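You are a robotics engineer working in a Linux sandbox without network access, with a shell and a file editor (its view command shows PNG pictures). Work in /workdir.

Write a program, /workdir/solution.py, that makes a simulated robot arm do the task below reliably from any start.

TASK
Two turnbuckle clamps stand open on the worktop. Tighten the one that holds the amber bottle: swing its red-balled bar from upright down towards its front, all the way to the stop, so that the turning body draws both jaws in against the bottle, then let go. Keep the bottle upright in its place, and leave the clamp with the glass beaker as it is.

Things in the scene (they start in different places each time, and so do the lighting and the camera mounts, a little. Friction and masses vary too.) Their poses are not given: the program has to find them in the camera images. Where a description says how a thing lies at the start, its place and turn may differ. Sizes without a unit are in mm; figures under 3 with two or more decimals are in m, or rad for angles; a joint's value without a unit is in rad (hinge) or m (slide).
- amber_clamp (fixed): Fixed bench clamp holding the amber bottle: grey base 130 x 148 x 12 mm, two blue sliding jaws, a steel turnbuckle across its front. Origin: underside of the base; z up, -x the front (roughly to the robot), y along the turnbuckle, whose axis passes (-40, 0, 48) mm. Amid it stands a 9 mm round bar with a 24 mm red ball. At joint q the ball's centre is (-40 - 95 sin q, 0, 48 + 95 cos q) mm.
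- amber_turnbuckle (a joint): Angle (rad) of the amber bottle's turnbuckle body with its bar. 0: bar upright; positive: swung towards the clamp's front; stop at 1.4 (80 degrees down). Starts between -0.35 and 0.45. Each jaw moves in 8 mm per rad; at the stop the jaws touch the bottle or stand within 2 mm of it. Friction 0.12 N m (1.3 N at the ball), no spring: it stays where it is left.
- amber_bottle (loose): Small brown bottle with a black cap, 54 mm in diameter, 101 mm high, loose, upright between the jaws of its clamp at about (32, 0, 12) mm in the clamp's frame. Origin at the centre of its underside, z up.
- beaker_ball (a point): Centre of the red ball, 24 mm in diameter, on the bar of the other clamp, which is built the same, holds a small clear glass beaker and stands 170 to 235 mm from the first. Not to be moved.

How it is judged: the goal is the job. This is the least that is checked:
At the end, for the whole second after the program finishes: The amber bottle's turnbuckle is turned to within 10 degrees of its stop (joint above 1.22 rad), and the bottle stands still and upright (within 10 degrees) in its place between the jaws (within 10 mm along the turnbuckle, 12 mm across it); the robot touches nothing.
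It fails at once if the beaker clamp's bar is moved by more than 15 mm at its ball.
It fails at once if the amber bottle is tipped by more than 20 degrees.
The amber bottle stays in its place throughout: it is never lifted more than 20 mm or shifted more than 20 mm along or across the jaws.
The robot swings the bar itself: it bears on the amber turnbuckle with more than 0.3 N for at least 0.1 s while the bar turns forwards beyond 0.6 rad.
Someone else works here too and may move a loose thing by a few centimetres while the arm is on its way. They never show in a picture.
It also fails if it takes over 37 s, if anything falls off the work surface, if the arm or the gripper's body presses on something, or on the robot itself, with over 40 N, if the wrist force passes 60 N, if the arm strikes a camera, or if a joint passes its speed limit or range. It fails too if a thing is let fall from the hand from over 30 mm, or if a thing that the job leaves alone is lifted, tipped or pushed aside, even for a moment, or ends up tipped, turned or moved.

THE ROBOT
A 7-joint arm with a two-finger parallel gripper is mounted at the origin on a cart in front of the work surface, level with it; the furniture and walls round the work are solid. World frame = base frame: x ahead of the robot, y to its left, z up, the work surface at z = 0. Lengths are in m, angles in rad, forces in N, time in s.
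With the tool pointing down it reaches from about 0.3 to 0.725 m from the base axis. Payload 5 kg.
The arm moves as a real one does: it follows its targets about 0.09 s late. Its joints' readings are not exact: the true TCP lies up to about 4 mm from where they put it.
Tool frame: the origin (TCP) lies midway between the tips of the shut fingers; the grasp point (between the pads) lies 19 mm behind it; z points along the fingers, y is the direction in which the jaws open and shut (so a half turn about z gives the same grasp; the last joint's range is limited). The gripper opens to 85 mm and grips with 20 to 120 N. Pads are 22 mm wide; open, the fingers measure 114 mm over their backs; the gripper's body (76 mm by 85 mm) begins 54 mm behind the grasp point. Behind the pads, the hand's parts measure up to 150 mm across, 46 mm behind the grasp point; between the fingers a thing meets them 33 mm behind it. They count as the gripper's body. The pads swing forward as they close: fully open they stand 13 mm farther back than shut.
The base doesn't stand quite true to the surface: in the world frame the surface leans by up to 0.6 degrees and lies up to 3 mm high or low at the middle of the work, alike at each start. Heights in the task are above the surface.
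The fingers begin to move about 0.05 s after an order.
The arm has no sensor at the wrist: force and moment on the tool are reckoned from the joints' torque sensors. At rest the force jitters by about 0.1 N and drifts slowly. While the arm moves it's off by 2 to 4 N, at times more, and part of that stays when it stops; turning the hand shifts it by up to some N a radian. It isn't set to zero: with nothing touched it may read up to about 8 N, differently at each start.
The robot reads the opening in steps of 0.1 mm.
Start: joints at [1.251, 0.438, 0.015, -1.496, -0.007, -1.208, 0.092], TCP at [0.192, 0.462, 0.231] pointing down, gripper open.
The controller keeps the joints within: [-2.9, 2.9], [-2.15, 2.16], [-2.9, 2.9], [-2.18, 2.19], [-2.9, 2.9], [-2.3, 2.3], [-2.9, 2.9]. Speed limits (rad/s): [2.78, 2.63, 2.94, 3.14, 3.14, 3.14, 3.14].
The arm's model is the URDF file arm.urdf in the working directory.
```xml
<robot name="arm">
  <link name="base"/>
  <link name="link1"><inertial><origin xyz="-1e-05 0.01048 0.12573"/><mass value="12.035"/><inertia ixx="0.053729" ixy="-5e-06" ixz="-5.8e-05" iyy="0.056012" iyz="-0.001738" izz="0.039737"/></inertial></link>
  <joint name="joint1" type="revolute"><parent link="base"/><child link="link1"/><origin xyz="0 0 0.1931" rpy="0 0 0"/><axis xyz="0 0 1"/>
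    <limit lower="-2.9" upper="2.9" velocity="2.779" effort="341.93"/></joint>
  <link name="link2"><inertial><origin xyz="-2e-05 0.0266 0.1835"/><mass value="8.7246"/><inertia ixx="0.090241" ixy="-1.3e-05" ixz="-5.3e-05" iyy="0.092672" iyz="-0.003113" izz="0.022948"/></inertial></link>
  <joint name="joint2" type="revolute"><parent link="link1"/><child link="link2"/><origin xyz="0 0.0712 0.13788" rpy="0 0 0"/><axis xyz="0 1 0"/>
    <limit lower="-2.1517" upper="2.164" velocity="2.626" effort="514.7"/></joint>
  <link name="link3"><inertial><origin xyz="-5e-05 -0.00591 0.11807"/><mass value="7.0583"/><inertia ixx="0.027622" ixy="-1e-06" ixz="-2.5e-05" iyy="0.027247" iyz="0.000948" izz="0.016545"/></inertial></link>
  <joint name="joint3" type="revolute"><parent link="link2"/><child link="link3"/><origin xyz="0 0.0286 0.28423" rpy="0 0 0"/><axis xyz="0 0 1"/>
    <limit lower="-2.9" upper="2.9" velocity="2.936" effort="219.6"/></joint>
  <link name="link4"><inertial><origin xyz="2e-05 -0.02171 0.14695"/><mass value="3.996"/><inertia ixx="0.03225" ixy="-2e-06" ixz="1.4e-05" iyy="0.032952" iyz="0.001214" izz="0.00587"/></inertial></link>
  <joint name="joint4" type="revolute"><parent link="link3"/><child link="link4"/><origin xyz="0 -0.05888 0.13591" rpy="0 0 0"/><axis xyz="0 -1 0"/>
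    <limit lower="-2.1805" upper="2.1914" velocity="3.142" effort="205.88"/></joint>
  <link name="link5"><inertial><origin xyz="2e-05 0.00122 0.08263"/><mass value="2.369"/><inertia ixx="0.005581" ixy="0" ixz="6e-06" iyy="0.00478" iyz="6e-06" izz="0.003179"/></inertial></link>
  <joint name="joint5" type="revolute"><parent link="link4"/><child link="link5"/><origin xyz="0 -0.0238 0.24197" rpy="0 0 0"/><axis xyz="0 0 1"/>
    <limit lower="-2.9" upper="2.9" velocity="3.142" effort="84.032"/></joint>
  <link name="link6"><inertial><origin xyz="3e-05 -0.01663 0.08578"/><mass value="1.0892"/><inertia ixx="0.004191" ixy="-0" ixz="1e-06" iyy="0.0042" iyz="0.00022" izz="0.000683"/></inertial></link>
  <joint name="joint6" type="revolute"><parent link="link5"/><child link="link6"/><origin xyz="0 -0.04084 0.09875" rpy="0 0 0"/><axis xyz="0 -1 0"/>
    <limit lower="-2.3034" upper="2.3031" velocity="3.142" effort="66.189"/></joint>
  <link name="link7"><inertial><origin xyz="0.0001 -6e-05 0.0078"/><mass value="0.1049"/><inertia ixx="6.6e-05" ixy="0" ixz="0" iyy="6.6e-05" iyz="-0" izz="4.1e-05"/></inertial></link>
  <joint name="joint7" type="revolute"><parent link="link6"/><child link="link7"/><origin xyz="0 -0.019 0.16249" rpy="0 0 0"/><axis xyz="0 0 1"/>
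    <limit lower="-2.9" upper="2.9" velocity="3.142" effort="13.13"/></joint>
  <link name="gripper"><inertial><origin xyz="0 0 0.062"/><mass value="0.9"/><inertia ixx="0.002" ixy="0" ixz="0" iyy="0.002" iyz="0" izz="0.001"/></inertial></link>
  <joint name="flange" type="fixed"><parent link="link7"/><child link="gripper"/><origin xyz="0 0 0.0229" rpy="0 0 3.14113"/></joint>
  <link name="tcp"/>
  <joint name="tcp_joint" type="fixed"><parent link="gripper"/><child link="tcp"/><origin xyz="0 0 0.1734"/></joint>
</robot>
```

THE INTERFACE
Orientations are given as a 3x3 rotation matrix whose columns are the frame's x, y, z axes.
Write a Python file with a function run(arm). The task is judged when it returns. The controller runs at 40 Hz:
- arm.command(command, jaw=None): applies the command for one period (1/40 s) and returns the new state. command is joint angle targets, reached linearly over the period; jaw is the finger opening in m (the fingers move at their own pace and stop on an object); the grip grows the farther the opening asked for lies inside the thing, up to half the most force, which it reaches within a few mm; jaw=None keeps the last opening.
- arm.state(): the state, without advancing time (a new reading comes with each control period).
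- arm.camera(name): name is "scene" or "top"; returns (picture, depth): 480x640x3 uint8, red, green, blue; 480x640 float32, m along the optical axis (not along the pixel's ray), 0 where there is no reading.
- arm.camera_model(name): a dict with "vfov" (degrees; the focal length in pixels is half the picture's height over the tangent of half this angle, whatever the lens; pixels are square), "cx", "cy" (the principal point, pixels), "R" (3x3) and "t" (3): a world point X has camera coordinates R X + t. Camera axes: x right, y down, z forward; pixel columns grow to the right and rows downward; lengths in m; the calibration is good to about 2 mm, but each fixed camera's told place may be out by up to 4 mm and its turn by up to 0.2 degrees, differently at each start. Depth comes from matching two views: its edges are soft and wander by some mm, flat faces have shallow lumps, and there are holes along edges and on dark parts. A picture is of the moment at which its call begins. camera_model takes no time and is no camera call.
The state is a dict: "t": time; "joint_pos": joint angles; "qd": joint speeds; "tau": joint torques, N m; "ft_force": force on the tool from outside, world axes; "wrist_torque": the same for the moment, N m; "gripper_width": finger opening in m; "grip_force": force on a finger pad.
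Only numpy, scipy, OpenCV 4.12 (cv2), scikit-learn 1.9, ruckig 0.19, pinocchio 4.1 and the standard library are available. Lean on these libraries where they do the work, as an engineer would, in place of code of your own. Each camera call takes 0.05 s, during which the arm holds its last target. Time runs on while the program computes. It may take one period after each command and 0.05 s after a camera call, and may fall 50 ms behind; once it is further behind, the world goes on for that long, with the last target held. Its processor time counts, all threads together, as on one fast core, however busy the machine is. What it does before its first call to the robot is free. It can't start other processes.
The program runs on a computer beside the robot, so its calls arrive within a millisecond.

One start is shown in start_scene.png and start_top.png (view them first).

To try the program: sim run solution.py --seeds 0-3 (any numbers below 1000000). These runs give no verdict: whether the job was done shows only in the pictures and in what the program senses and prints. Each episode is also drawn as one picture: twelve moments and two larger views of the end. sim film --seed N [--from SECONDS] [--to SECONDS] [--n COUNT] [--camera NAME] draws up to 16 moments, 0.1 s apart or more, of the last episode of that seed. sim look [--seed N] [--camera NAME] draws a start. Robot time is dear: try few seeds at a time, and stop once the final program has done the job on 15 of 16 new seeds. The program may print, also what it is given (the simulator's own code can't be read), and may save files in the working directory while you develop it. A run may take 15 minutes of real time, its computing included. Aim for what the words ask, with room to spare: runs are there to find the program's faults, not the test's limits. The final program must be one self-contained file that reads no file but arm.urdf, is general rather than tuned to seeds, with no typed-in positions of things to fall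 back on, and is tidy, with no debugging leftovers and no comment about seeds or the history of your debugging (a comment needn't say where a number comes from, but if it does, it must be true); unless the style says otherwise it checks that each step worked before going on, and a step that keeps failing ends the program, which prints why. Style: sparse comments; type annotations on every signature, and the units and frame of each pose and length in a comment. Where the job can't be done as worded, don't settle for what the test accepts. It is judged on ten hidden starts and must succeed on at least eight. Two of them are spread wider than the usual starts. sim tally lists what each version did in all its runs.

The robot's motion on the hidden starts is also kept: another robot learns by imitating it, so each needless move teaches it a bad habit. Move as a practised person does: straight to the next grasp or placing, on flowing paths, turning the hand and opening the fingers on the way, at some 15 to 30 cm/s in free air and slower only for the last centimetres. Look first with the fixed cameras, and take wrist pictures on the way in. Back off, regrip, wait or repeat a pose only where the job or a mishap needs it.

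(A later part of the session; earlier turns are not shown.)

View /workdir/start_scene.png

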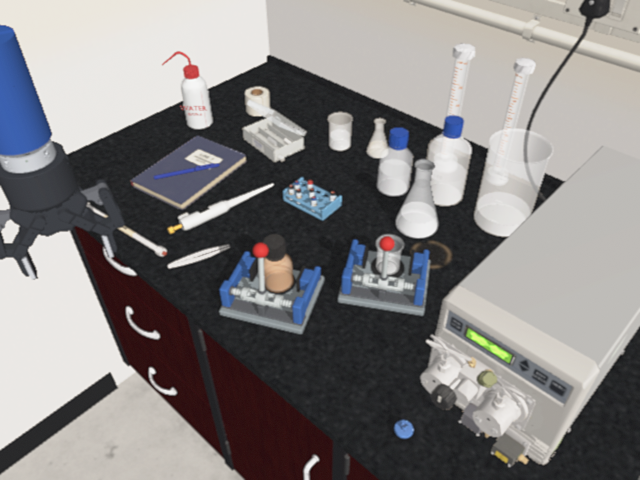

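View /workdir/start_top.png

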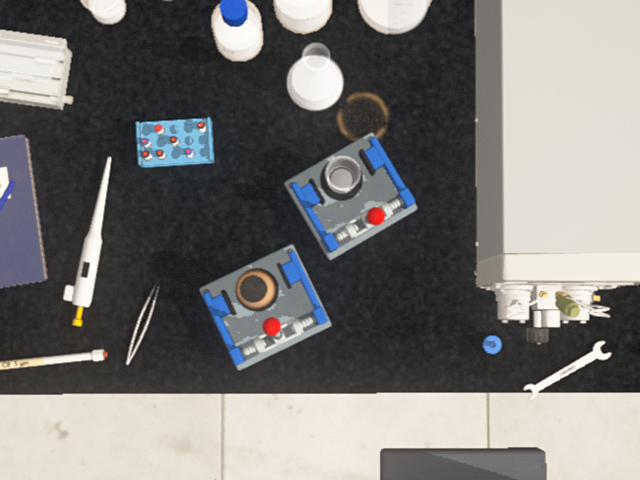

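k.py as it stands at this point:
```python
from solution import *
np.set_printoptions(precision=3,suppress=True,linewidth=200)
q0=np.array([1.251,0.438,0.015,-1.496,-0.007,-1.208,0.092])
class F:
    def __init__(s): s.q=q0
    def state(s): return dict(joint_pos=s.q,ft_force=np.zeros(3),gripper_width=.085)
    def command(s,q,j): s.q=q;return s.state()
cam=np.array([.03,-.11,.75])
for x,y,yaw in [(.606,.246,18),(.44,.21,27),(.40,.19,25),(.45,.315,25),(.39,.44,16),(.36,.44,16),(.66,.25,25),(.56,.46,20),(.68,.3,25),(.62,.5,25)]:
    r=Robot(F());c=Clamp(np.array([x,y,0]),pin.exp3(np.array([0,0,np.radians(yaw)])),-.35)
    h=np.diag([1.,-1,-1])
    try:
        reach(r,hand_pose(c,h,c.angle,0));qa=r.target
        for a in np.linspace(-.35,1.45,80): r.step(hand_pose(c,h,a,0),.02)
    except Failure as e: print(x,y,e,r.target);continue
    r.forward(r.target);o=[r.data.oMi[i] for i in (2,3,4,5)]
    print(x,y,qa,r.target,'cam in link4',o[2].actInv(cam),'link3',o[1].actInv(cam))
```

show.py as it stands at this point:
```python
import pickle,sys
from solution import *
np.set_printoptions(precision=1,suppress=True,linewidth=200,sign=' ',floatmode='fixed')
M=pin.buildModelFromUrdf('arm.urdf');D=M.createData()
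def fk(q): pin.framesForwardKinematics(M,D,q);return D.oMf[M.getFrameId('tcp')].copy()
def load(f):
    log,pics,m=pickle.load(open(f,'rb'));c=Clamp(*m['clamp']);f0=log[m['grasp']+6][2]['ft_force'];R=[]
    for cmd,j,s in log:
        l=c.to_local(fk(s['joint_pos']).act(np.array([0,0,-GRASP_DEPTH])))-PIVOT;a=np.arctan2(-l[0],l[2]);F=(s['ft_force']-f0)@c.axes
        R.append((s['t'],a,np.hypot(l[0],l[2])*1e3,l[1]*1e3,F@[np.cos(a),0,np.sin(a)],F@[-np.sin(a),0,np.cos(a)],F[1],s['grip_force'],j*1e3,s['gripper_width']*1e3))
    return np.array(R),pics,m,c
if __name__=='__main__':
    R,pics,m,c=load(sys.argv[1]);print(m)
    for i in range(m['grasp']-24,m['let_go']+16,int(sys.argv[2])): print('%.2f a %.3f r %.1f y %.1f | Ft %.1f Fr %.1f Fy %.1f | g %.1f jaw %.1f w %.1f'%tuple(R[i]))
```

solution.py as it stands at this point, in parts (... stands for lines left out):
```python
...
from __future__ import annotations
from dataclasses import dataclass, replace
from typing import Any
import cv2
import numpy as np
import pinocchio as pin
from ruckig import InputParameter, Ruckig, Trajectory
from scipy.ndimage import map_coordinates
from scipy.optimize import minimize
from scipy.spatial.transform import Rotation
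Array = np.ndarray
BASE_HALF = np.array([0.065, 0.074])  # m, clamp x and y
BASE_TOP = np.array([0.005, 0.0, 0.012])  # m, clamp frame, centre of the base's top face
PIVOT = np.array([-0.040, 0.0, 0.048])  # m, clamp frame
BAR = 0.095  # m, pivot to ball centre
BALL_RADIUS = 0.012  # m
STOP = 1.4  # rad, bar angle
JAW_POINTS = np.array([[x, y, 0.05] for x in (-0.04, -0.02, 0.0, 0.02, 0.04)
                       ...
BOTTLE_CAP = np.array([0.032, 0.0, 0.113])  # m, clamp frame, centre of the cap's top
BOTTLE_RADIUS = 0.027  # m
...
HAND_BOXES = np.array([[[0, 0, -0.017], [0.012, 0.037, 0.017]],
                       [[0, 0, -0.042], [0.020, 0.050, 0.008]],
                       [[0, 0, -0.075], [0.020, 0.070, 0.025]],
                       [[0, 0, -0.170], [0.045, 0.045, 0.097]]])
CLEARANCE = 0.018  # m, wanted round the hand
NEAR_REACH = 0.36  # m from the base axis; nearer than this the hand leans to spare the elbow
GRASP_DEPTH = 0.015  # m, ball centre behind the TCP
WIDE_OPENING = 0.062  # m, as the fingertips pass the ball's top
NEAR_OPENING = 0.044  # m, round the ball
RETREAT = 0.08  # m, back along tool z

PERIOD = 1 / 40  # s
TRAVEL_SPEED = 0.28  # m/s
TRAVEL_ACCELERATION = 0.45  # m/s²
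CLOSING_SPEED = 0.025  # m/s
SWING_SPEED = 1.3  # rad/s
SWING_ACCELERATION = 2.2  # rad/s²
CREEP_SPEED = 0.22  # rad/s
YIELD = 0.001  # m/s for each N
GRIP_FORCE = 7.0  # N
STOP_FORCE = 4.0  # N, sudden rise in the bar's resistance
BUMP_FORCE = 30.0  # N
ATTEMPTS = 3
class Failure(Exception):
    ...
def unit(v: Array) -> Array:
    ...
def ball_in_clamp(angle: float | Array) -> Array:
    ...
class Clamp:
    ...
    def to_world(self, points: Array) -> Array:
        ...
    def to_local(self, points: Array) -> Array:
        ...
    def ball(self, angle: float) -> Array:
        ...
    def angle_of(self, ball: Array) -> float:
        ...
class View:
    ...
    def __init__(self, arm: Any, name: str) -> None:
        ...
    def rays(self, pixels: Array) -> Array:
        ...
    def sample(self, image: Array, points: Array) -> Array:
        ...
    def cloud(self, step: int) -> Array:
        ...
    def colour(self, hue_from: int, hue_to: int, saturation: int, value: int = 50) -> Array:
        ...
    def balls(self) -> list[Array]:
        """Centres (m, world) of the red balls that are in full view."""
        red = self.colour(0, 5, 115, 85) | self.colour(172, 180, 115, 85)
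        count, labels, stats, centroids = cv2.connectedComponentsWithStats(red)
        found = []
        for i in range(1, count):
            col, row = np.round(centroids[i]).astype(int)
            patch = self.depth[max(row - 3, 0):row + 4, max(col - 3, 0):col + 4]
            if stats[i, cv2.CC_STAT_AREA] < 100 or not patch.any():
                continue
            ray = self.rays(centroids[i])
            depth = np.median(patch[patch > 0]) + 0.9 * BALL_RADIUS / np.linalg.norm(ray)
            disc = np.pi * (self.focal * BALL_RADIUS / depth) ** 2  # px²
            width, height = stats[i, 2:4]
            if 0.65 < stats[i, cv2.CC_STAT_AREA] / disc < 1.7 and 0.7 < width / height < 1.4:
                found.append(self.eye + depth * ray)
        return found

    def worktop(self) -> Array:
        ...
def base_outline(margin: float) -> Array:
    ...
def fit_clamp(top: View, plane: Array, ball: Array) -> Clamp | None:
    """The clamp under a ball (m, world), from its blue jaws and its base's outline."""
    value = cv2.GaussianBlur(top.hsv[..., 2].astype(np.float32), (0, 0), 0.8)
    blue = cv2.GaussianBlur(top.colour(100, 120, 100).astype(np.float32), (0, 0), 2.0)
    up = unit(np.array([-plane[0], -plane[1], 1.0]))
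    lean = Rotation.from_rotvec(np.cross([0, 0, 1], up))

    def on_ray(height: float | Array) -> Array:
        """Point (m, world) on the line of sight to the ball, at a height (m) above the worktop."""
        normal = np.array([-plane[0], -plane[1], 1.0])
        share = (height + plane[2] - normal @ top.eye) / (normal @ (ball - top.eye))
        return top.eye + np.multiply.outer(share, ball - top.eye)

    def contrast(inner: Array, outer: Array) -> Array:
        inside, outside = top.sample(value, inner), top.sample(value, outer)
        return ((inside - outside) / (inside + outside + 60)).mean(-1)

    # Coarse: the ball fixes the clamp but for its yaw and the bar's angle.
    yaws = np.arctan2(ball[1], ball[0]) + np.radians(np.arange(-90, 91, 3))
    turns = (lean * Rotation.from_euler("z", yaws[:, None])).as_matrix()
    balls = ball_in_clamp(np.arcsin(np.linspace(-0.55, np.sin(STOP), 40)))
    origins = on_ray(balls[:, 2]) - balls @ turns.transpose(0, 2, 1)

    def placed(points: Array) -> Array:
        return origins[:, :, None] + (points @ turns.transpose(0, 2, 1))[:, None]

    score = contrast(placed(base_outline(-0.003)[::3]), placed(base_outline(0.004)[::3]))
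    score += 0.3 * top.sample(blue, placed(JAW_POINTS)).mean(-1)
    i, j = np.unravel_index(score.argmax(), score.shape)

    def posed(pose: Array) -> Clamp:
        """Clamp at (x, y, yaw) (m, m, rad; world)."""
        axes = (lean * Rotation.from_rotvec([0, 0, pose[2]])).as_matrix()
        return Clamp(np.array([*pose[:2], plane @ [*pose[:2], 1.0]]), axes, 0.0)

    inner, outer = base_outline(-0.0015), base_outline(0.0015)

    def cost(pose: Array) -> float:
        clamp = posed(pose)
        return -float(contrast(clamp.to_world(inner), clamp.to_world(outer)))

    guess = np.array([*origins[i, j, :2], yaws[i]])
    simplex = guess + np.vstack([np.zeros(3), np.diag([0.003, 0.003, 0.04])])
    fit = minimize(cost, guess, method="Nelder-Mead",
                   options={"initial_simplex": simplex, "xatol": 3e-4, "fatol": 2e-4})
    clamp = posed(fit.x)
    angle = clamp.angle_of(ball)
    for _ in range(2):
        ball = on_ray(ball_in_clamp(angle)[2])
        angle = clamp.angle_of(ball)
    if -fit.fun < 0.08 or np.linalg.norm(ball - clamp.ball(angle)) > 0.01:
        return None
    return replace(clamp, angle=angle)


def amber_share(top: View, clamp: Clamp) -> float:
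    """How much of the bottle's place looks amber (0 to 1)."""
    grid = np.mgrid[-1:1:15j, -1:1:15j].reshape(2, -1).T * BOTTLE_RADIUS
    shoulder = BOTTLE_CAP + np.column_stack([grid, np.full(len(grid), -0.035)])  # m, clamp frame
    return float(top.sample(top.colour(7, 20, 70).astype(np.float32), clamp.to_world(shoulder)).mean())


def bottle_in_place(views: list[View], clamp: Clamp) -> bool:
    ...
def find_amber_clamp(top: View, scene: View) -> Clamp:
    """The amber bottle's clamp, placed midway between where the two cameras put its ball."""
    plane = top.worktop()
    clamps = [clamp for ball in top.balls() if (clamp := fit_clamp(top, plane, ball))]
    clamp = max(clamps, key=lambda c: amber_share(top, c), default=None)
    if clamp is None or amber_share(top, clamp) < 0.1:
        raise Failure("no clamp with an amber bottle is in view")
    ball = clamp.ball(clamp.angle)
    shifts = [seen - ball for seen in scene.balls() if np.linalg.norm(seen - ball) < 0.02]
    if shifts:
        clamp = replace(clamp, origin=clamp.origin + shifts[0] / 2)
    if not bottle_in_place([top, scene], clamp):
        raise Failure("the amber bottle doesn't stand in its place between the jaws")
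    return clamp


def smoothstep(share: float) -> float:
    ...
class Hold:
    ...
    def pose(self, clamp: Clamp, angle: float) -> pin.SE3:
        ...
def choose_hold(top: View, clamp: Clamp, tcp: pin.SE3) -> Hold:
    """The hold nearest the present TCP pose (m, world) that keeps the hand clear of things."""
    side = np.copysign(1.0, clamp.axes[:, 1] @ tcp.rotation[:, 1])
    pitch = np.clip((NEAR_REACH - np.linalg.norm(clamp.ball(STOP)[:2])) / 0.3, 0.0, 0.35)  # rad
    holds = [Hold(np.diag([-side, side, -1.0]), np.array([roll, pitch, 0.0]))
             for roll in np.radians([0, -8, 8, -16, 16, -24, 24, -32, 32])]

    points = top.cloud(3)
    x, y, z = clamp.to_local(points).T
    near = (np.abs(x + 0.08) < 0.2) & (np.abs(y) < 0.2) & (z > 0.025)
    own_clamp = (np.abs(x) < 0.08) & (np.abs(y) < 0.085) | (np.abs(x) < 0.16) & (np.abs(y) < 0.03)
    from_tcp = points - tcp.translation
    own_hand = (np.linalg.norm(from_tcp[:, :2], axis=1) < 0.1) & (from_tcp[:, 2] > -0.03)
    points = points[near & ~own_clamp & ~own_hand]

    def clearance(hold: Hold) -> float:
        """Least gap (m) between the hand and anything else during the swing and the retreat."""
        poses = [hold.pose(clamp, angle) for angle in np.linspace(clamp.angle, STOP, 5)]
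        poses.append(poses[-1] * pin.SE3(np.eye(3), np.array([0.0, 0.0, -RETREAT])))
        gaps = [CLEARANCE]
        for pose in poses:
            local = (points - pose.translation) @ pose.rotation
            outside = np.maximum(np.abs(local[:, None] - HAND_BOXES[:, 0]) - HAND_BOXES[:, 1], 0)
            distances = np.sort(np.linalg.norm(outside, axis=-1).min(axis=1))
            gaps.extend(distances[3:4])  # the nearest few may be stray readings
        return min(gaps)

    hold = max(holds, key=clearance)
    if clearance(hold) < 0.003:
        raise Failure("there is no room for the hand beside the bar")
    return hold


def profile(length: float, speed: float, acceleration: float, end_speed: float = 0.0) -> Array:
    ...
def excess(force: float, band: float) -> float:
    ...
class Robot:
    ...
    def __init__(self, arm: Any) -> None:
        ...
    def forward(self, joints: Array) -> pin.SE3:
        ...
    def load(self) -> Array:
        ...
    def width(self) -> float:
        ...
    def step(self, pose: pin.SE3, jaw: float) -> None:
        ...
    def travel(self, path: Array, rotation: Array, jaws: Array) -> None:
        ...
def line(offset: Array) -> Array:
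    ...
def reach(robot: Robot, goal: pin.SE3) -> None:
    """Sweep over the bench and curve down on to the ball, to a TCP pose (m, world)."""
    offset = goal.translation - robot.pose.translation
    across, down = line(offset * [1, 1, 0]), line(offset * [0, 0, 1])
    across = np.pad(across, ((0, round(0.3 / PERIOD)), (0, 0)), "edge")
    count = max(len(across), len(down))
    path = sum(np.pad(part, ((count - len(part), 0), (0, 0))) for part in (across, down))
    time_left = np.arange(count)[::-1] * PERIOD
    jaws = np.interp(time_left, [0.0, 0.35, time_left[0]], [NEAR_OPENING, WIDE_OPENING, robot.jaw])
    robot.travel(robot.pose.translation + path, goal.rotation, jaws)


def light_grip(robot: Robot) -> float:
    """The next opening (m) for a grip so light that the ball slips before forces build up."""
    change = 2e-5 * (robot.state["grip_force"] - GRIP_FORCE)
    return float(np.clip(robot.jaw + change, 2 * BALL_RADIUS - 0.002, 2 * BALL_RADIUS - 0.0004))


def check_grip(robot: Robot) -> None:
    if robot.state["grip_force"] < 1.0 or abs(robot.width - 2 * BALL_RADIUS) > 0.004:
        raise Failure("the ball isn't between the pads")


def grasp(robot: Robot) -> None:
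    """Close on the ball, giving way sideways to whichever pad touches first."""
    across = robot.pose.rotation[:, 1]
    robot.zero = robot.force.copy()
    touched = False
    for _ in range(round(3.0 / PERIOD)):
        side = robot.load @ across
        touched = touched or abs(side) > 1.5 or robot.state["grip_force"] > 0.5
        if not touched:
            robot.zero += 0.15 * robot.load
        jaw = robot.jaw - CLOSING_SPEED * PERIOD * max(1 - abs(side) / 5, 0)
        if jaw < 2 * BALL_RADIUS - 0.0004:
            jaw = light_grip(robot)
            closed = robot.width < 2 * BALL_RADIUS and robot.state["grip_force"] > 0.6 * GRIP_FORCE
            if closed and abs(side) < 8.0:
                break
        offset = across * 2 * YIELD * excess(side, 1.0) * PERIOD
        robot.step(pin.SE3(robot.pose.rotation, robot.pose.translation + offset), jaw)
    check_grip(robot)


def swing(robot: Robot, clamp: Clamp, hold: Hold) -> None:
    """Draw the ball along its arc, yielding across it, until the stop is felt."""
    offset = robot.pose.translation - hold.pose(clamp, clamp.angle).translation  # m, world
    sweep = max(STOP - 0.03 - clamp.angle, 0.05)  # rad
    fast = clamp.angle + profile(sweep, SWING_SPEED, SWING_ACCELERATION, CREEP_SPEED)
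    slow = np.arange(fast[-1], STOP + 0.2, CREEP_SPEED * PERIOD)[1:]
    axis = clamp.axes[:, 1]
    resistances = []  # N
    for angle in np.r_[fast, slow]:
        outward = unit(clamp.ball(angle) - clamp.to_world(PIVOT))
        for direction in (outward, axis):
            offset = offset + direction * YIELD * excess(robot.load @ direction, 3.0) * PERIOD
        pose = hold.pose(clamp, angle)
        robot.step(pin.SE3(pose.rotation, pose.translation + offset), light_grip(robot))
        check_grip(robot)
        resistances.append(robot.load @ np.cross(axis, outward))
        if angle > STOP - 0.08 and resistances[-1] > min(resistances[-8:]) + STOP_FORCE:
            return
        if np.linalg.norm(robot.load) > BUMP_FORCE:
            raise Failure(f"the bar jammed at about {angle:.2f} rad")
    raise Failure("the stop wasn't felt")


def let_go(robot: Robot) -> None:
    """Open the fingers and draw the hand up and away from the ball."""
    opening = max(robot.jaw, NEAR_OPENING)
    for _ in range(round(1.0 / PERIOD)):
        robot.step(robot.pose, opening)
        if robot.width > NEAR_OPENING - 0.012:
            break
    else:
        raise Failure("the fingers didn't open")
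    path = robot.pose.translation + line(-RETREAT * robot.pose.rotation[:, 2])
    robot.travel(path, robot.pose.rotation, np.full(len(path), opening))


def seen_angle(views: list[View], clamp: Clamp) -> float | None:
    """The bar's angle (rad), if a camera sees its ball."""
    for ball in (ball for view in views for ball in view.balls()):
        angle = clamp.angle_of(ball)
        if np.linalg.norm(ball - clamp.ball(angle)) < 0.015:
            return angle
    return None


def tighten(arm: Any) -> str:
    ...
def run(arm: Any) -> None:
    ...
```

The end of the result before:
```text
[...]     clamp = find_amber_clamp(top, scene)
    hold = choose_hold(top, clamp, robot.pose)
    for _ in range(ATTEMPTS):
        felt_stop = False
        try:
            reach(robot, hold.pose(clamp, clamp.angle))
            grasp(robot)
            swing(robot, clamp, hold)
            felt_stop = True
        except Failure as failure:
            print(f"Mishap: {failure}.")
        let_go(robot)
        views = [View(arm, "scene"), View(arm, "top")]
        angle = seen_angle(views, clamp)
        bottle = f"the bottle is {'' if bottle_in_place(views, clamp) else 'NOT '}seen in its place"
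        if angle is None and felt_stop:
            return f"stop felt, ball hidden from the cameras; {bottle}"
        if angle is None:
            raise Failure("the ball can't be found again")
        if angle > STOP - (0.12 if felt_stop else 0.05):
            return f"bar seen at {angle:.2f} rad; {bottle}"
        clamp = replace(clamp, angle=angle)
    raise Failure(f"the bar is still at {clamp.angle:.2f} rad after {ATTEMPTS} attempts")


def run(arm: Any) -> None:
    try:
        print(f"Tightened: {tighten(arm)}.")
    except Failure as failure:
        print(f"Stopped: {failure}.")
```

```bash
cd /workdir; python - <<'E'
s=open('solution.py').read()
def rep(a,b):
    global s
    assert a in s,a; s=s.replace(a,b)
rep("count, labels, stats","count, _, stats")
rep("    return float(top.sample(top.colour(7, 20, 70).astype(np.float32), clamp.to_world(shoulder)).mean())","    amber = top.colour(7, 20, 70).astype(np.float32)\n    return float(top.sample(amber, clamp.to_world(shoulder)).mean())")
rep("""    up = unit(np.array([-plane[0], -plane[1], 1.0]))
    lean = Rotation.from_rotvec(np.cross([0, 0, 1], up))
""","""    normal = np.array([-plane[0], -plane[1], 1.0])
    lean = Rotation.from_rotvec(np.cross([0, 0, 1], unit(normal)))
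""")
rep("        normal = np.array([-plane[0], -plane[1], 1.0])\n        share","        share")
rep("""outer: Array) -> Array:
""",'''outer: Array) -> Array:
        """How much brighter the inner points (m, world) look than the outer ones."""
''')
rep("""    def placed(points: Array) -> Array:
""",'''    def placed(points: Array) -> Array:
        """Points (m, clamp frame) in the world frame, for every yaw and bar angle."""
''')
rep("ball(angle))\n","ball(angle))\n") if False else None
rep("    origins = on_ray(balls[:, 2]) - balls @ turns.transpose(0, 2, 1)\n","    origins = on_ray(balls[:, 2]) - balls @ turns.transpose(0, 2, 1)  # m, world\n")
rep("np.linspace(-0.55, np.sin(STOP), 40)))\n","np.linspace(-0.55, np.sin(STOP), 40)))  # m, clamp frame\n")
rep("base_outline(0.0015)\n","base_outline(0.0015)  # m, clamp frame\n")
rep("    ball = clamp.ball(clamp.angle)\n","    ball = clamp.ball(clamp.angle)  # m, world\n")
rep("    points = top.cloud(3)\n    x, y, z = clamp.to_local(points).T\n","    points = top.cloud(3)  # m, world\n    x, y, z = clamp.to_local(points).T  # m, clamp frame\n")
rep("@ pose.rotation\n","@ pose.rotation  # m, tool frame\n")
rep("[0, -8, 8, -16, 16, -24, 24, -32, 32]","np.arange(-40, 41, 8)")
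rep("hold = max(holds, key=clearance)","hold = max(holds, key=lambda h: clearance(h) - 0.015 * abs(h.lean[0]))")
rep("NEAR_OPENING = 0.044  # m, round the ball\n","NEAR_OPENING = 0.044  # m, round the ball\nTOUCH_OPENING = 0.0236  # m, just on the ball\nLEAST_OPENING = 0.022  # m\n")
rep("2 * BALL_RADIUS - 0.002, 2 * BALL_RADIUS - 0.0004","LEAST_OPENING, TOUCH_OPENING")
rep("if jaw < 2 * BALL_RADIUS - 0.0004:","if jaw <= TOUCH_OPENING:")
rep("""                break
        offset = across * 2 * YIELD * excess(side, 1.0) * PERIOD
        robot.step(pin.SE3(robot.pose.rotation, robot.pose.translation + offset), jaw)
    check_grip(robot)
""","""                return
            if jaw <= LEAST_OPENING:
                break
        offset = across * 2 * YIELD * excess(side, 1.0) * PERIOD  # m, world
        robot.step(pin.SE3(robot.pose.rotation, robot.pose.translation + offset), jaw)
    raise Failure("the pads found no hold on the ball")
""")
a=s.index("def check_grip");b=s.index("def grasp(");s=s[:a]+s[b:]
rep("        check_grip(robot)\n","""        if robot.state["grip_force"] < 1.0 and robot.jaw <= LEAST_OPENING:
            raise Failure("the ball slipped out of the pads")
""")
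rep("    offset = goal.translation - robot.pose.translation\n","    offset = goal.translation - robot.pose.translation  # m, world\n")
rep("robot.pose.rotation[:, 2])\n","robot.pose.rotation[:, 2])  # m, world\n")
open('solution.py','w').write(s)
E
awk 'length>102' solution.py
cat > k.py <<'E'
from solution import *
np.set_printoptions(precision=2,suppress=True,linewidth=200)
q0=np.array([1.251,0.438,0.015,-1.496,-0.007,-1.208,0.092])
class F:
    def __init__(s): s.q=q0
    def state(s): return dict(joint_pos=s.q,ft_force=np.zeros(3),gripper_width=.085)
    def command(s,q,j): s.q=q;return s.state()
class V:
    def cloud(s,n): return np.zeros((0,3))
for x,y,yaw,roll in [(.64,.21,30,-40),(.58,.2,30,-40),(.52,.19,30,-32),(.44,.21,27,0),(.40,.19,25,0),(.38,.18,35,0),(.36,.44,10,0),(.66,.25,25,0),(.56,.46,20,0),(.68,.3,25,0),(.58,.46,35,0)]:
    r=Robot(F());c=Clamp(np.array([x,y,0]),pin.exp3(np.array([0,0,np.radians(yaw)])),-.35)
    h=choose_hold(V(),c,r.pose);h.lean[0]=np.radians(roll)
    try:
        reach(r,h.pose(c,c.angle));qa=r.target
        for a in np.linspace(-.35,1.6,60): r.step(h.pose(c,a),.02)
        qb=r.target;let_go(r)
    except Failure as e: print(x,y,e,r.target);continue
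    r.forward(qb);print(x,y,h.lean,qa,qb,np.linalg.norm(r.data.oMi[4].translation-[.03,-.11,.75]).round(2))
E
python k.py; sim run solution.py --seeds 1000-1007
```

```text
0.64 0.21 [-0.7  0.   0. ] [ 0.39  0.95 -0.03 -0.92  0.02 -1.28 -0.16] [ 1.07  1.18 -0.57 -1.54 -0.23 -0.7   0.44] 0.53
0.58 0.2 [-0.7  0.   0. ] [ 0.46  0.82 -0.11 -1.19  0.09 -1.14 -0.18] [ 1.2   1.15 -0.61 -1.71 -0.17 -0.62  0.48] 0.52
0.52 0.19 [-0.56  0.    0.  ] [ 0.53  0.71 -0.17 -1.42  0.13 -1.02 -0.19] [ 1.22  1.01 -0.59 -1.9  -0.09 -0.51  0.39] 0.48
0.44 0.21 [0.   0.02 0.  ] [ 0.69  0.6  -0.23 -1.64  0.16 -0.92 -0.07] [ 0.73  0.6  -0.23 -2.07  0.27 -0.52 -0.17] 0.32
0.4 0.19 [0.   0.17 0.  ] [ 0.73  0.53 -0.27 -1.77  0.18 -0.86 -0.05] [ 0.74  0.63 -0.24 -2.06  0.26 -0.66 -0.12] 0.33
0.38 0.18 [0.   0.23 0.  ] [ 0.74  0.49 -0.26 -1.84  0.17 -0.83 -0.22] [ 0.72  0.64 -0.24 -2.07  0.19 -0.69 -0.27] 0.33
0.36 0.44 [0. 0. 0.] [ 1.06  0.74 -0.16 -1.35  0.13 -1.05  0.71] [ 1.3   0.75 -0.2  -1.72  0.21 -0.7   0.81] 0.4
0.66 0.25 [0. 0. 0.] [ 0.42  1.03  0.02 -0.73 -0.02 -1.38 -0.01] [ 0.49  0.88 -0.13 -1.4   0.13 -0.88 -0.11] 0.4
0.56 0.46 [0. 0. 0.] [ 0.73  1.09  0.09 -0.59 -0.08 -1.46  0.43] [ 0.88  0.92 -0.09 -1.3   0.09 -0.93  0.43] 0.45
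0.68 0.3 [0. 0. 0.] [ 0.45  1.17  0.14 -0.4  -0.13 -1.57  0.07] [ 0.53  0.94 -0.09 -1.26  0.09 -0.95 -0.01] 0.43
0.58 0.46 [0. 0. 0.] [ 0.69  1.14  0.18 -0.46 -0.16 -1.54  0.16] [ 0.78  0.92 -0.04 -1.29  0.04 -0.94  0.12] 0.44
seed 1000: ran (8.31 s, 0.06 s of it while the program computed)
  peaks (forces smoothed over 0.04 s; joint_speed as a share of its limit): {'wrist_N': 17.45, 'joint_speed': 0.17}
  printed:
    Tightened: bar seen at 1.39 rad; the bottle is seen in its place.
seed 1001: ran (8.37 s, 0.07 s of it while the program computed)
  peaks (forces smoothed over 0.04 s; joint_speed as a share of its limit): {'wrist_N': 21.87, 'joint_speed': 0.19}
  printed:
    Tightened: bar seen at 1.44 rad; the bottle is seen in its place.
seed 1002: ran (8.05 s, 0.05 s of it while the program computed)
  peaks (forces smoothed over 0.04 s; joint_speed as a share of its limit): {'wrist_N': 14.85, 'joint_speed': 0.17}
  printed:
    Tightened: bar seen at 1.42 rad; the bottle is seen in its place.
seed 1003: ran (8.81 s, 0.06 s of it while the program computed)
  peaks (forces smoothed over 0.04 s; joint_speed as a share of its limit): {'wrist_N': 20.71, 'joint_speed': 0.18}
  printed:
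    Tightened: bar seen at 1.39 rad; the bottle is seen in its place.
seed 1004: ran (8.24 s, 0.07 s of it while the program computed)
  peaks (forces smoothed over 0.04 s; joint_speed as a share of its limit): {'wrist_N': 17.85, 'joint_speed': 0.18}
  printed:
    Tightened: bar seen at 1.39 rad; the bottle is seen in its place.
seed 1005: ran (9.19 s, 0.07 s of it while the program computed)
  peaks (forces smoothed over 0.04 s; joint_speed as a share of its limit): {'wrist_N': 25.15, 'joint_speed': 0.18}
  printed:
    Tightened: bar seen at 1.37 rad; the bottle is seen in its place.
seed 1006: ran (7.73 s, 0.06 s of it while the program computed)
  peaks (forces smoothed over 0.04 s; joint_speed as a share of its limit): {'wrist_N': 16.01, 'joint_speed': 0.16}
  printed:
    Tightened: bar seen at 1.42 rad; the bottle is seen in its place.
seed 1007: ran (8.66 s, 0.06 s of it while the program computed)
  peaks (forces smoothed over 0.04 s; joint_speed as a share of its limit): {'wrist_N': 16.31, 'joint_speed': 0.17}
  printed:
    Tightened: bar seen at 1.43 rad; the bottle is seen in its place.
seed 1000 drawn, picture: /workdir/pics/film_21_1000.png
seed 1001 drawn, picture: /workdir/pics/film_21_1001.png
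seed 1002 drawn, picture: /workdir/pics/film_21_1002.png
seed 1003 drawn, picture: /workdir/pics/film_21_1003.png
seed 1004 drawn, picture: /workdir/pics/film_21_1004.png
seed 1005 drawn, picture: /workdir/pics/film_21_1005.png
seed 1006 drawn, picture: /workdir/pics/film_21_1006.png
seed 1007 drawn, picture: /workdir/pics/film_21_1007.png
8 run
```

```bash
cd /workdir; sim run solution.py --seeds 1008-1015 | grep -v drawn; python - <<'E'
import cv2,glob,numpy as np
fs=[glob.glob(f'pics/film_*_{s}.png')[0] for s in range(1000,1016)]
for k in (0,1):
    t=[]
    for f in fs[8*k:8*k+8]:
        im=cv2.imread(f);t.append(np.hstack([cv2.resize(im[40:215,50:260],(450,375),interpolation=cv2.INTER_CUBIC),im[730:1105,700:1150]]))
    m=np.vstack([np.hstack(t[i:i+2]) for i in range(0,8,2)]);cv2.imwrite(f'e{k}.png',(255*(m/255)**.7).astype('u1'))
E
sim tally
```

View /workdir/e0.png

View /workdir/e1.png

```text
seed 1008: ran (8.7 s, 0.05 s of it while the program computed)
  peaks (forces smoothed over 0.04 s; joint_speed as a share of its limit): {'wrist_N': 16.75, 'joint_speed': 0.2}
  printed:
    Tightened: bar seen at 1.41 rad; the bottle is seen in its place.
seed 1009: ran (9.0 s, 0.07 s of it while the program computed)
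  peaks (forces smoothed over 0.04 s; joint_speed as a share of its limit): {'wrist_N': 18.3, 'joint_speed': 0.18}
  printed:
    Tightened: bar seen at 1.39 rad; the bottle is seen in its place.
seed 1010: ran (8.62 s, 0.05 s of it while the program computed)
  peaks (forces smoothed over 0.04 s; joint_speed as a share of its limit): {'wrist_N': 15.68, 'joint_speed': 0.17}
  printed:
    Tightened: bar seen at 1.40 rad; the bottle is seen in its place.
seed 1011: ran (8.43 s, 0.06 s of it while the program computed)
  peaks (forces smoothed over 0.04 s; joint_speed as a share of its limit): {'wrist_N': 15.02, 'joint_speed': 0.2}
  printed:
    Tightened: bar seen at 1.40 rad; the bottle is seen in its place.
seed 1012: ran (8.59 s, 0.07 s of it while the program computed)
  peaks (forces smoothed over 0.04 s; joint_speed as a share of its limit): {'wrist_N': 26.22, 'joint_speed': 0.18}
  printed:
    Tightened: bar seen at 1.45 rad; the bottle is seen in its place.
seed 1013: ran (8.71 s, 0.08 s of it while the program computed)
  peaks (forces smoothed over 0.04 s; joint_speed as a share of its limit): {'wrist_N': 25.66, 'joint_speed': 0.19}
  printed:
    Tightened: bar seen at 1.43 rad; the bottle is seen in its place.
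seed 1014: ran (7.96 s, 0.06 s of it while the program computed)
  peaks (forces smoothed over 0.04 s; joint_speed as a share of its limit): {'wrist_N': 15.61, 'joint_speed': 0.18}
  printed:
    Tightened: bar seen at 1.42 rad; the bottle is seen in its place.
seed 1015: ran (9.12 s, 0.05 s of it while the program computed)
  peaks (forces smoothed over 0.04 s; joint_speed as a share of its limit): {'wrist_N': 24.83, 'joint_speed': 0.17}
  printed:
    Tightened: bar seen at 1.43 rad; the bottle is seen in its place.
8 run
version 1, grab.py: 4 runs, on seeds 0-3; peak wrist force 0 N, highest fall 0 mm, largest shift of a thing to be left alone 0 mm
version 2, dev.py: 1 runs, on seeds 0; peak wrist force 32 N, highest fall 0 mm, largest shift of a thing to be left alone 0 mm
version 3, dev.py: 1 runs, on seeds 0; peak wrist force 21 N, highest fall 0 mm, largest shift of a thing to be left alone 0 mm
version 4, dev.py: 1 runs, on seeds 0; peak wrist force 15 N, highest fall 0 mm, largest shift of a thing to be left alone 0 mm
version 5, dev.py: 3 runs, on seeds 41,50,79; peak wrist force 28 N, highest fall 0 mm, largest shift of a thing to be left alone 0 mm
version 6, dev.py: 1 runs, on seeds 33; peak wrist force 20 N, highest fall 0 mm, largest shift of a thing to be left alone 0 mm
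version 7, dev.py: 1 runs, on seeds 32; peak wrist force 14 N, highest fall 0 mm, largest shift of a thing to be left alone 0 mm
version 8, dev.py: 1 runs, on seeds 70; peak wrist force 15 N, highest fall 0 mm, largest shift of a thing to be left alone 0 mm
version 9, solution.py as it stands: 16 runs, on seeds 1000-1015; peak wrist force 26 N, highest fall 0 mm, largest shift of a thing to be left alone 0 mm
```

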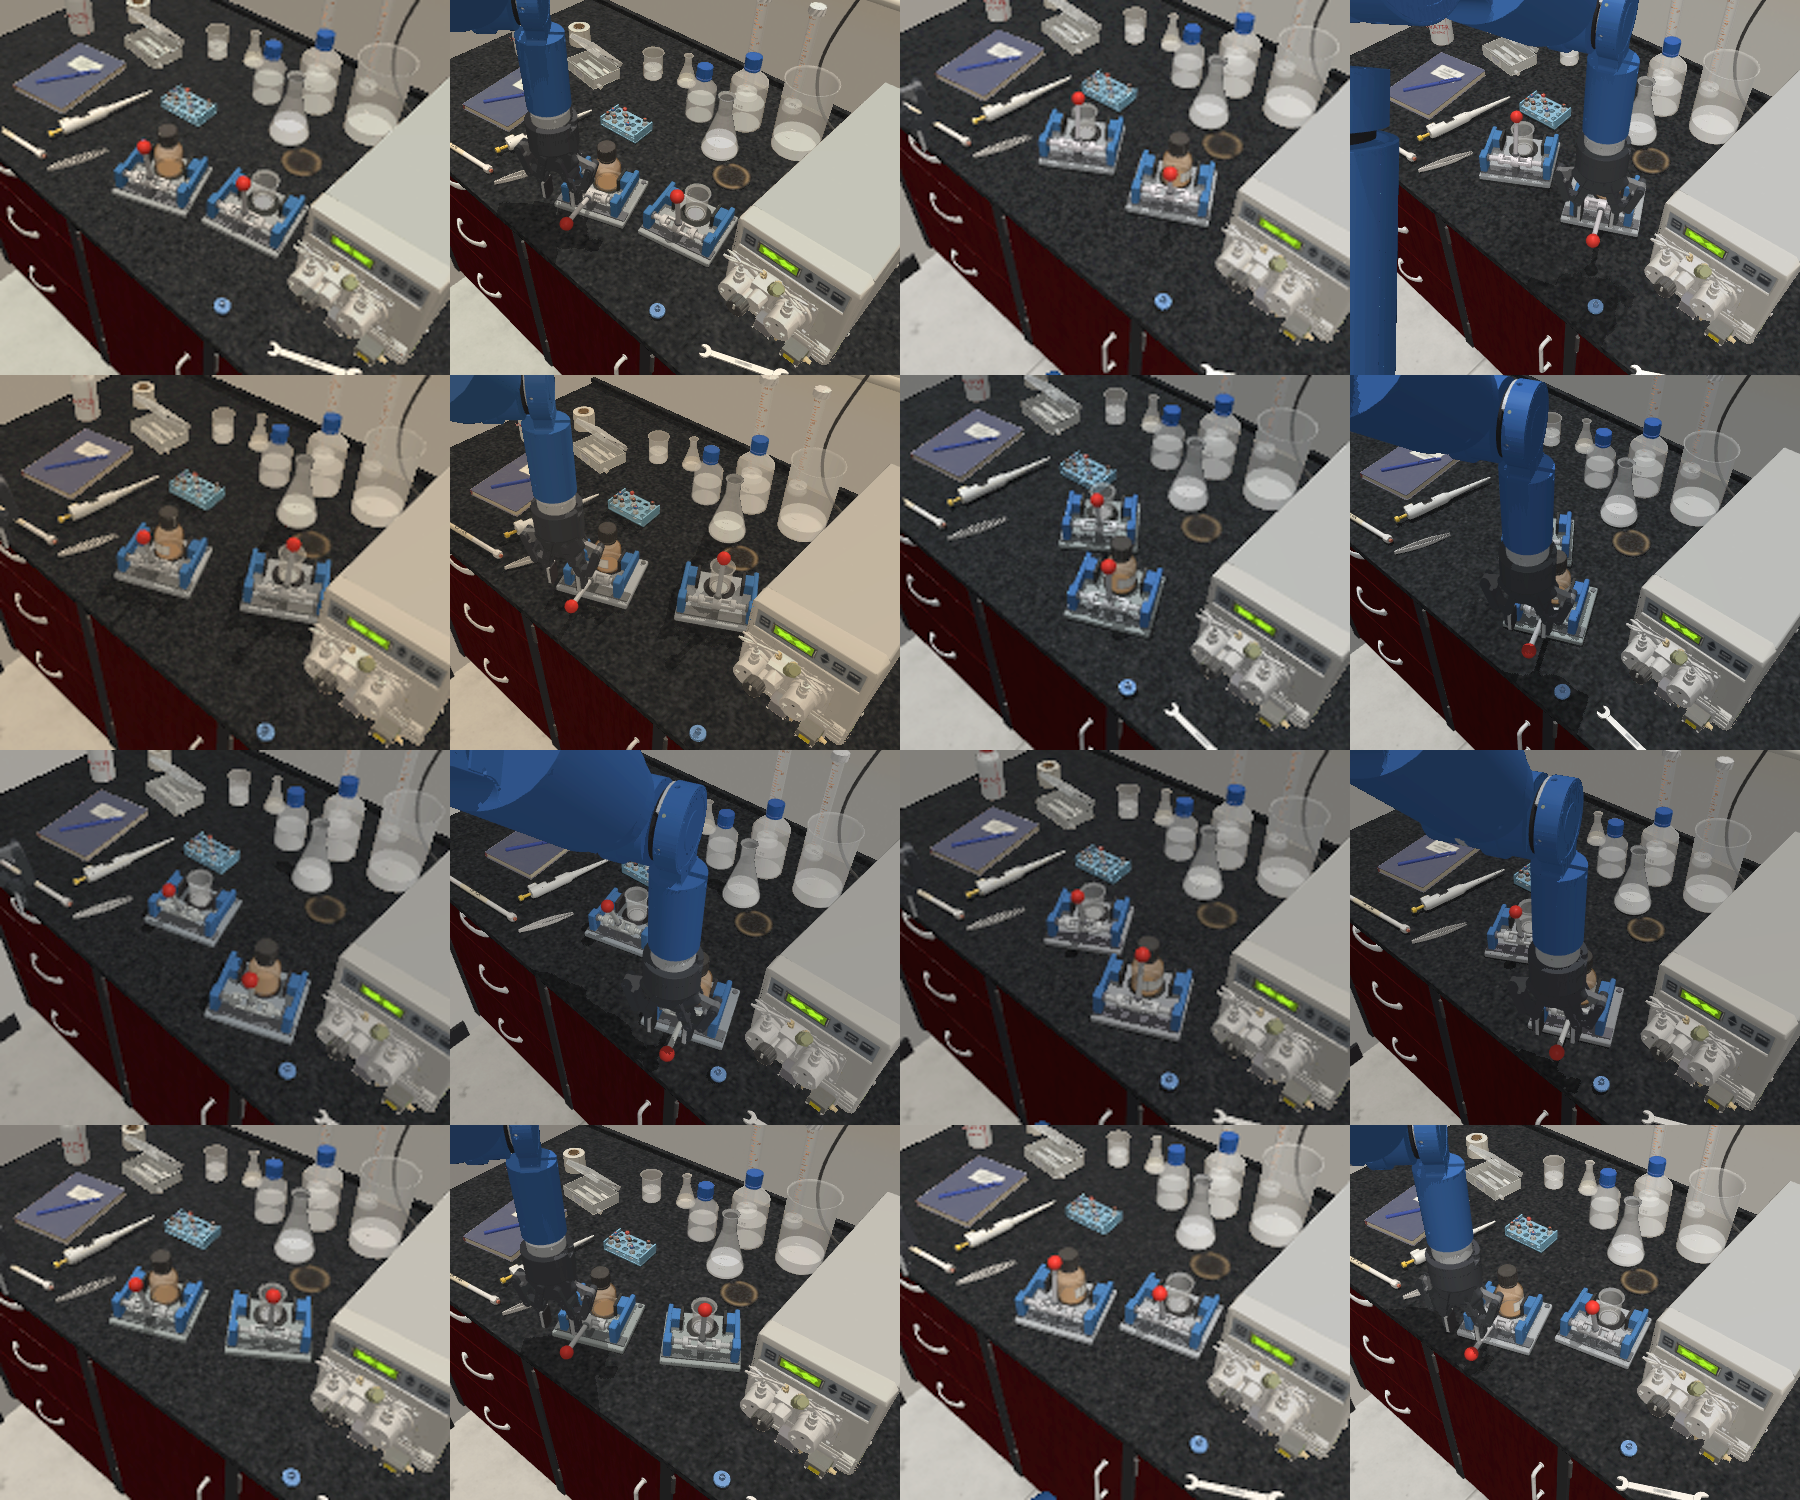

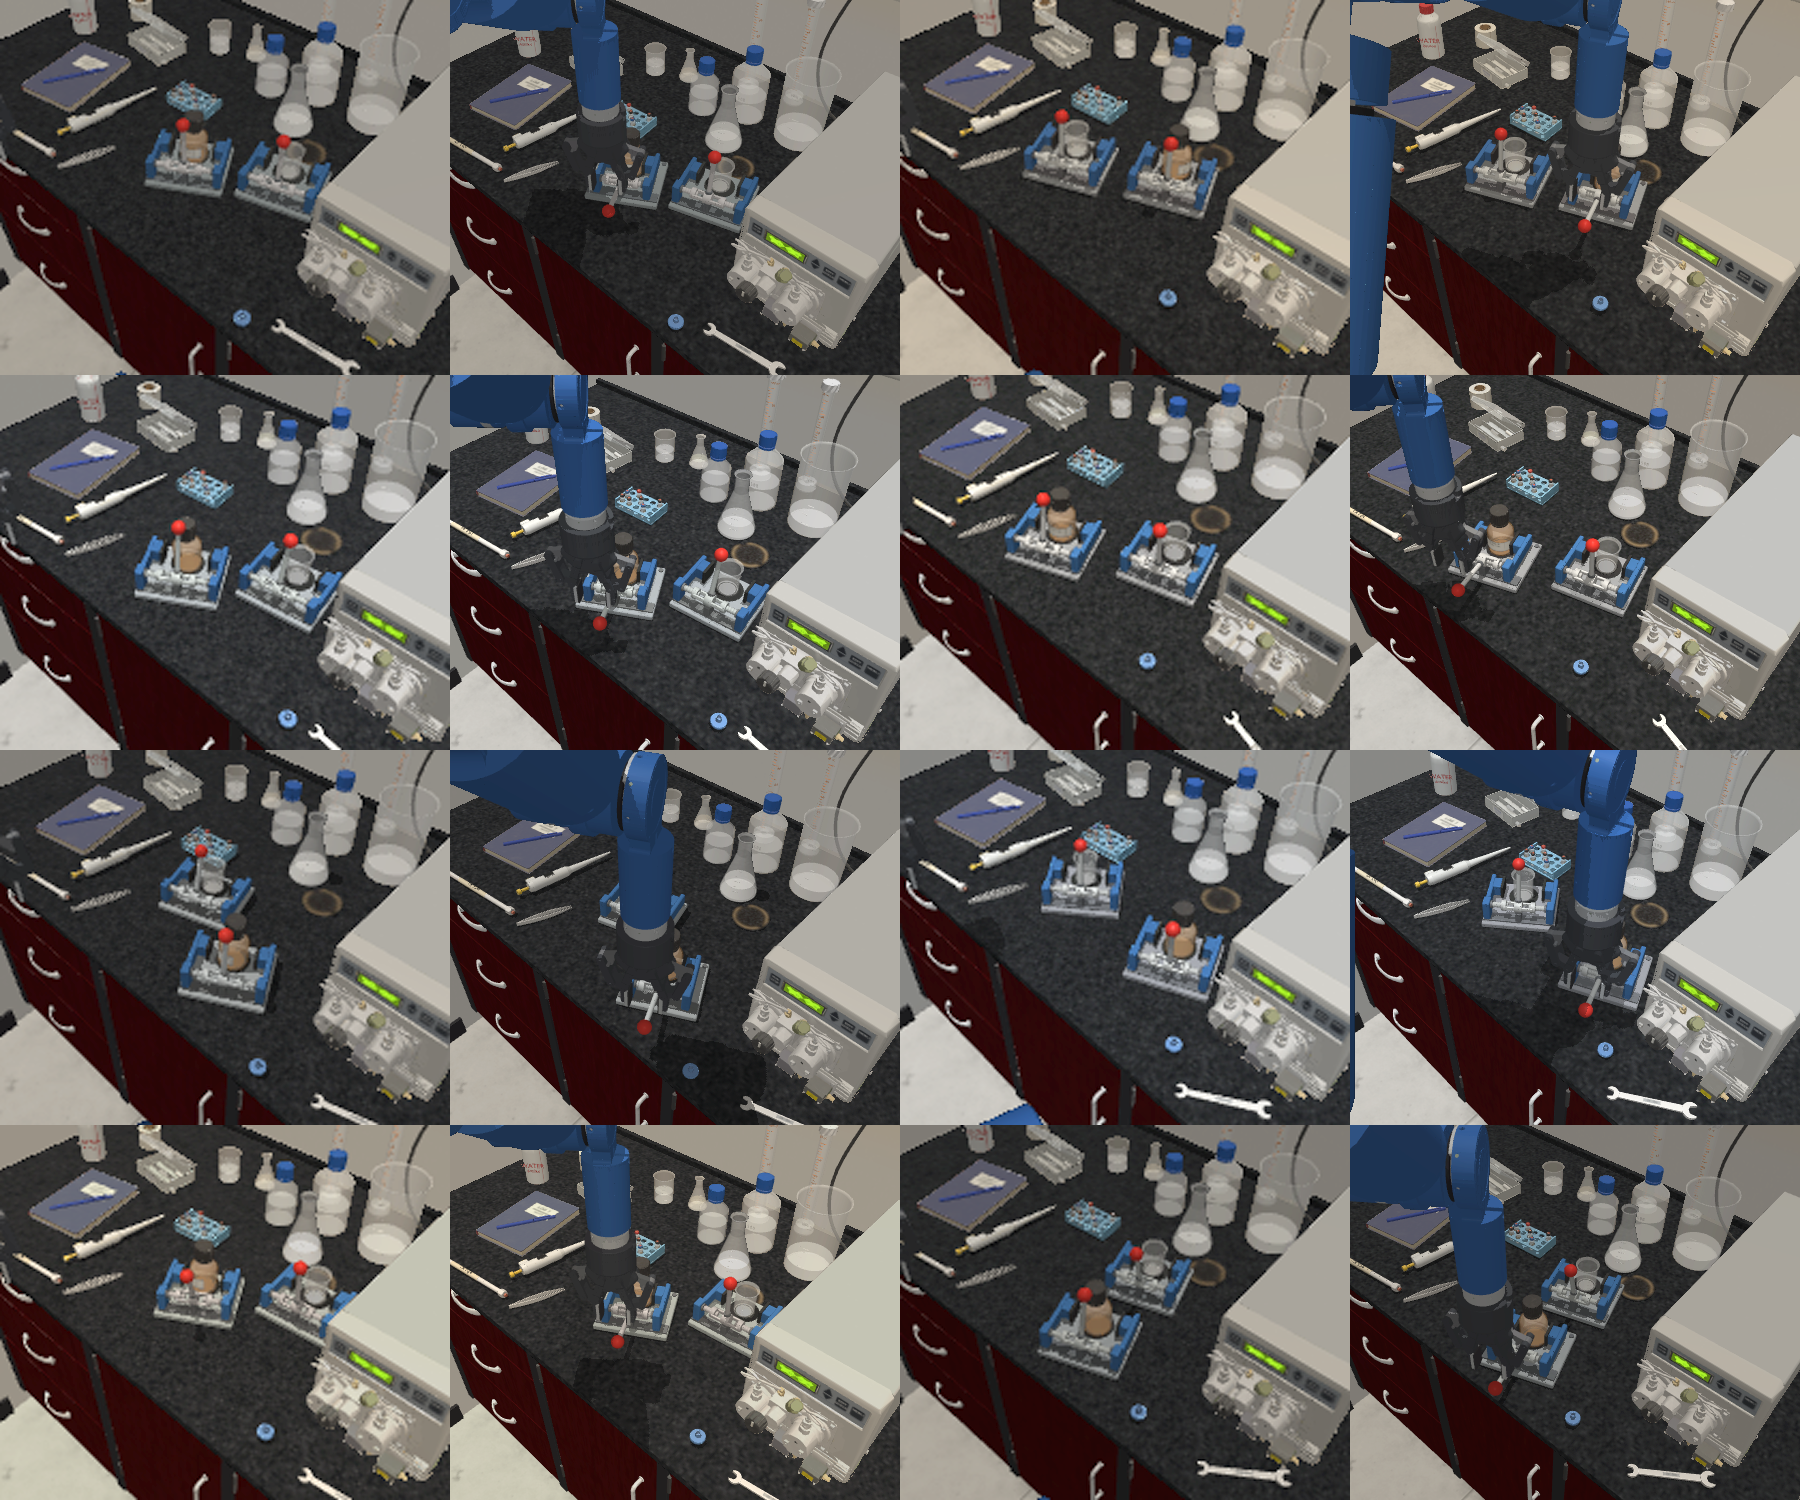

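```bash
cd /workdir; python - <<'E'
from show import *
import glob
class A:
    def __init__(s,p): s.p=p
    def camera(s,n): return s.p[1]
    def camera_model(s,n): return s.p[2]
for f in sorted(glob.glob('logs/*'))[1:4]:
    R,pics,m,c=load(f);top,sc=View(A(pics[0]),''),View(A(pics[1]),'');c=find_amber_clamp(top,sc)
    print(np.degrees(m['lean']),np.degrees(choose_hold(top,c,fk(np.array([1.251,0.438,0.015,-1.496,-0.007,-1.208,0.092]))).lean))
E
mkdir -p /tmp/dev && mv c.py dev.py grab.py id.py j.py k.py mot.py perc.py percd.py sd.py show.py sm.py t.py t2.py t3.py t4.py tail.py v.py m.png m2.png e0.png e1.png data logs looks /tmp/dev/; rm -rf __pycache__; ls; grep -n "print\|seed" solution.py
```

```text
[-32.0   0.0   0.0] [-32.0   0.0   0.0]
[-32.0   0.0   0.0] [-32.0   0.0   0.0]
[ 0.0  0.0  0.0] [ 0.0  0.0  0.0]
arm.urdf
pics
solution.py
start_scene.png
start_top.png
490:            print(f"Mishap: {failure}.")
507:        print(f"Tightened: {tighten(arm)}.")
509:        print(f"Stopped: {failure}.")
```

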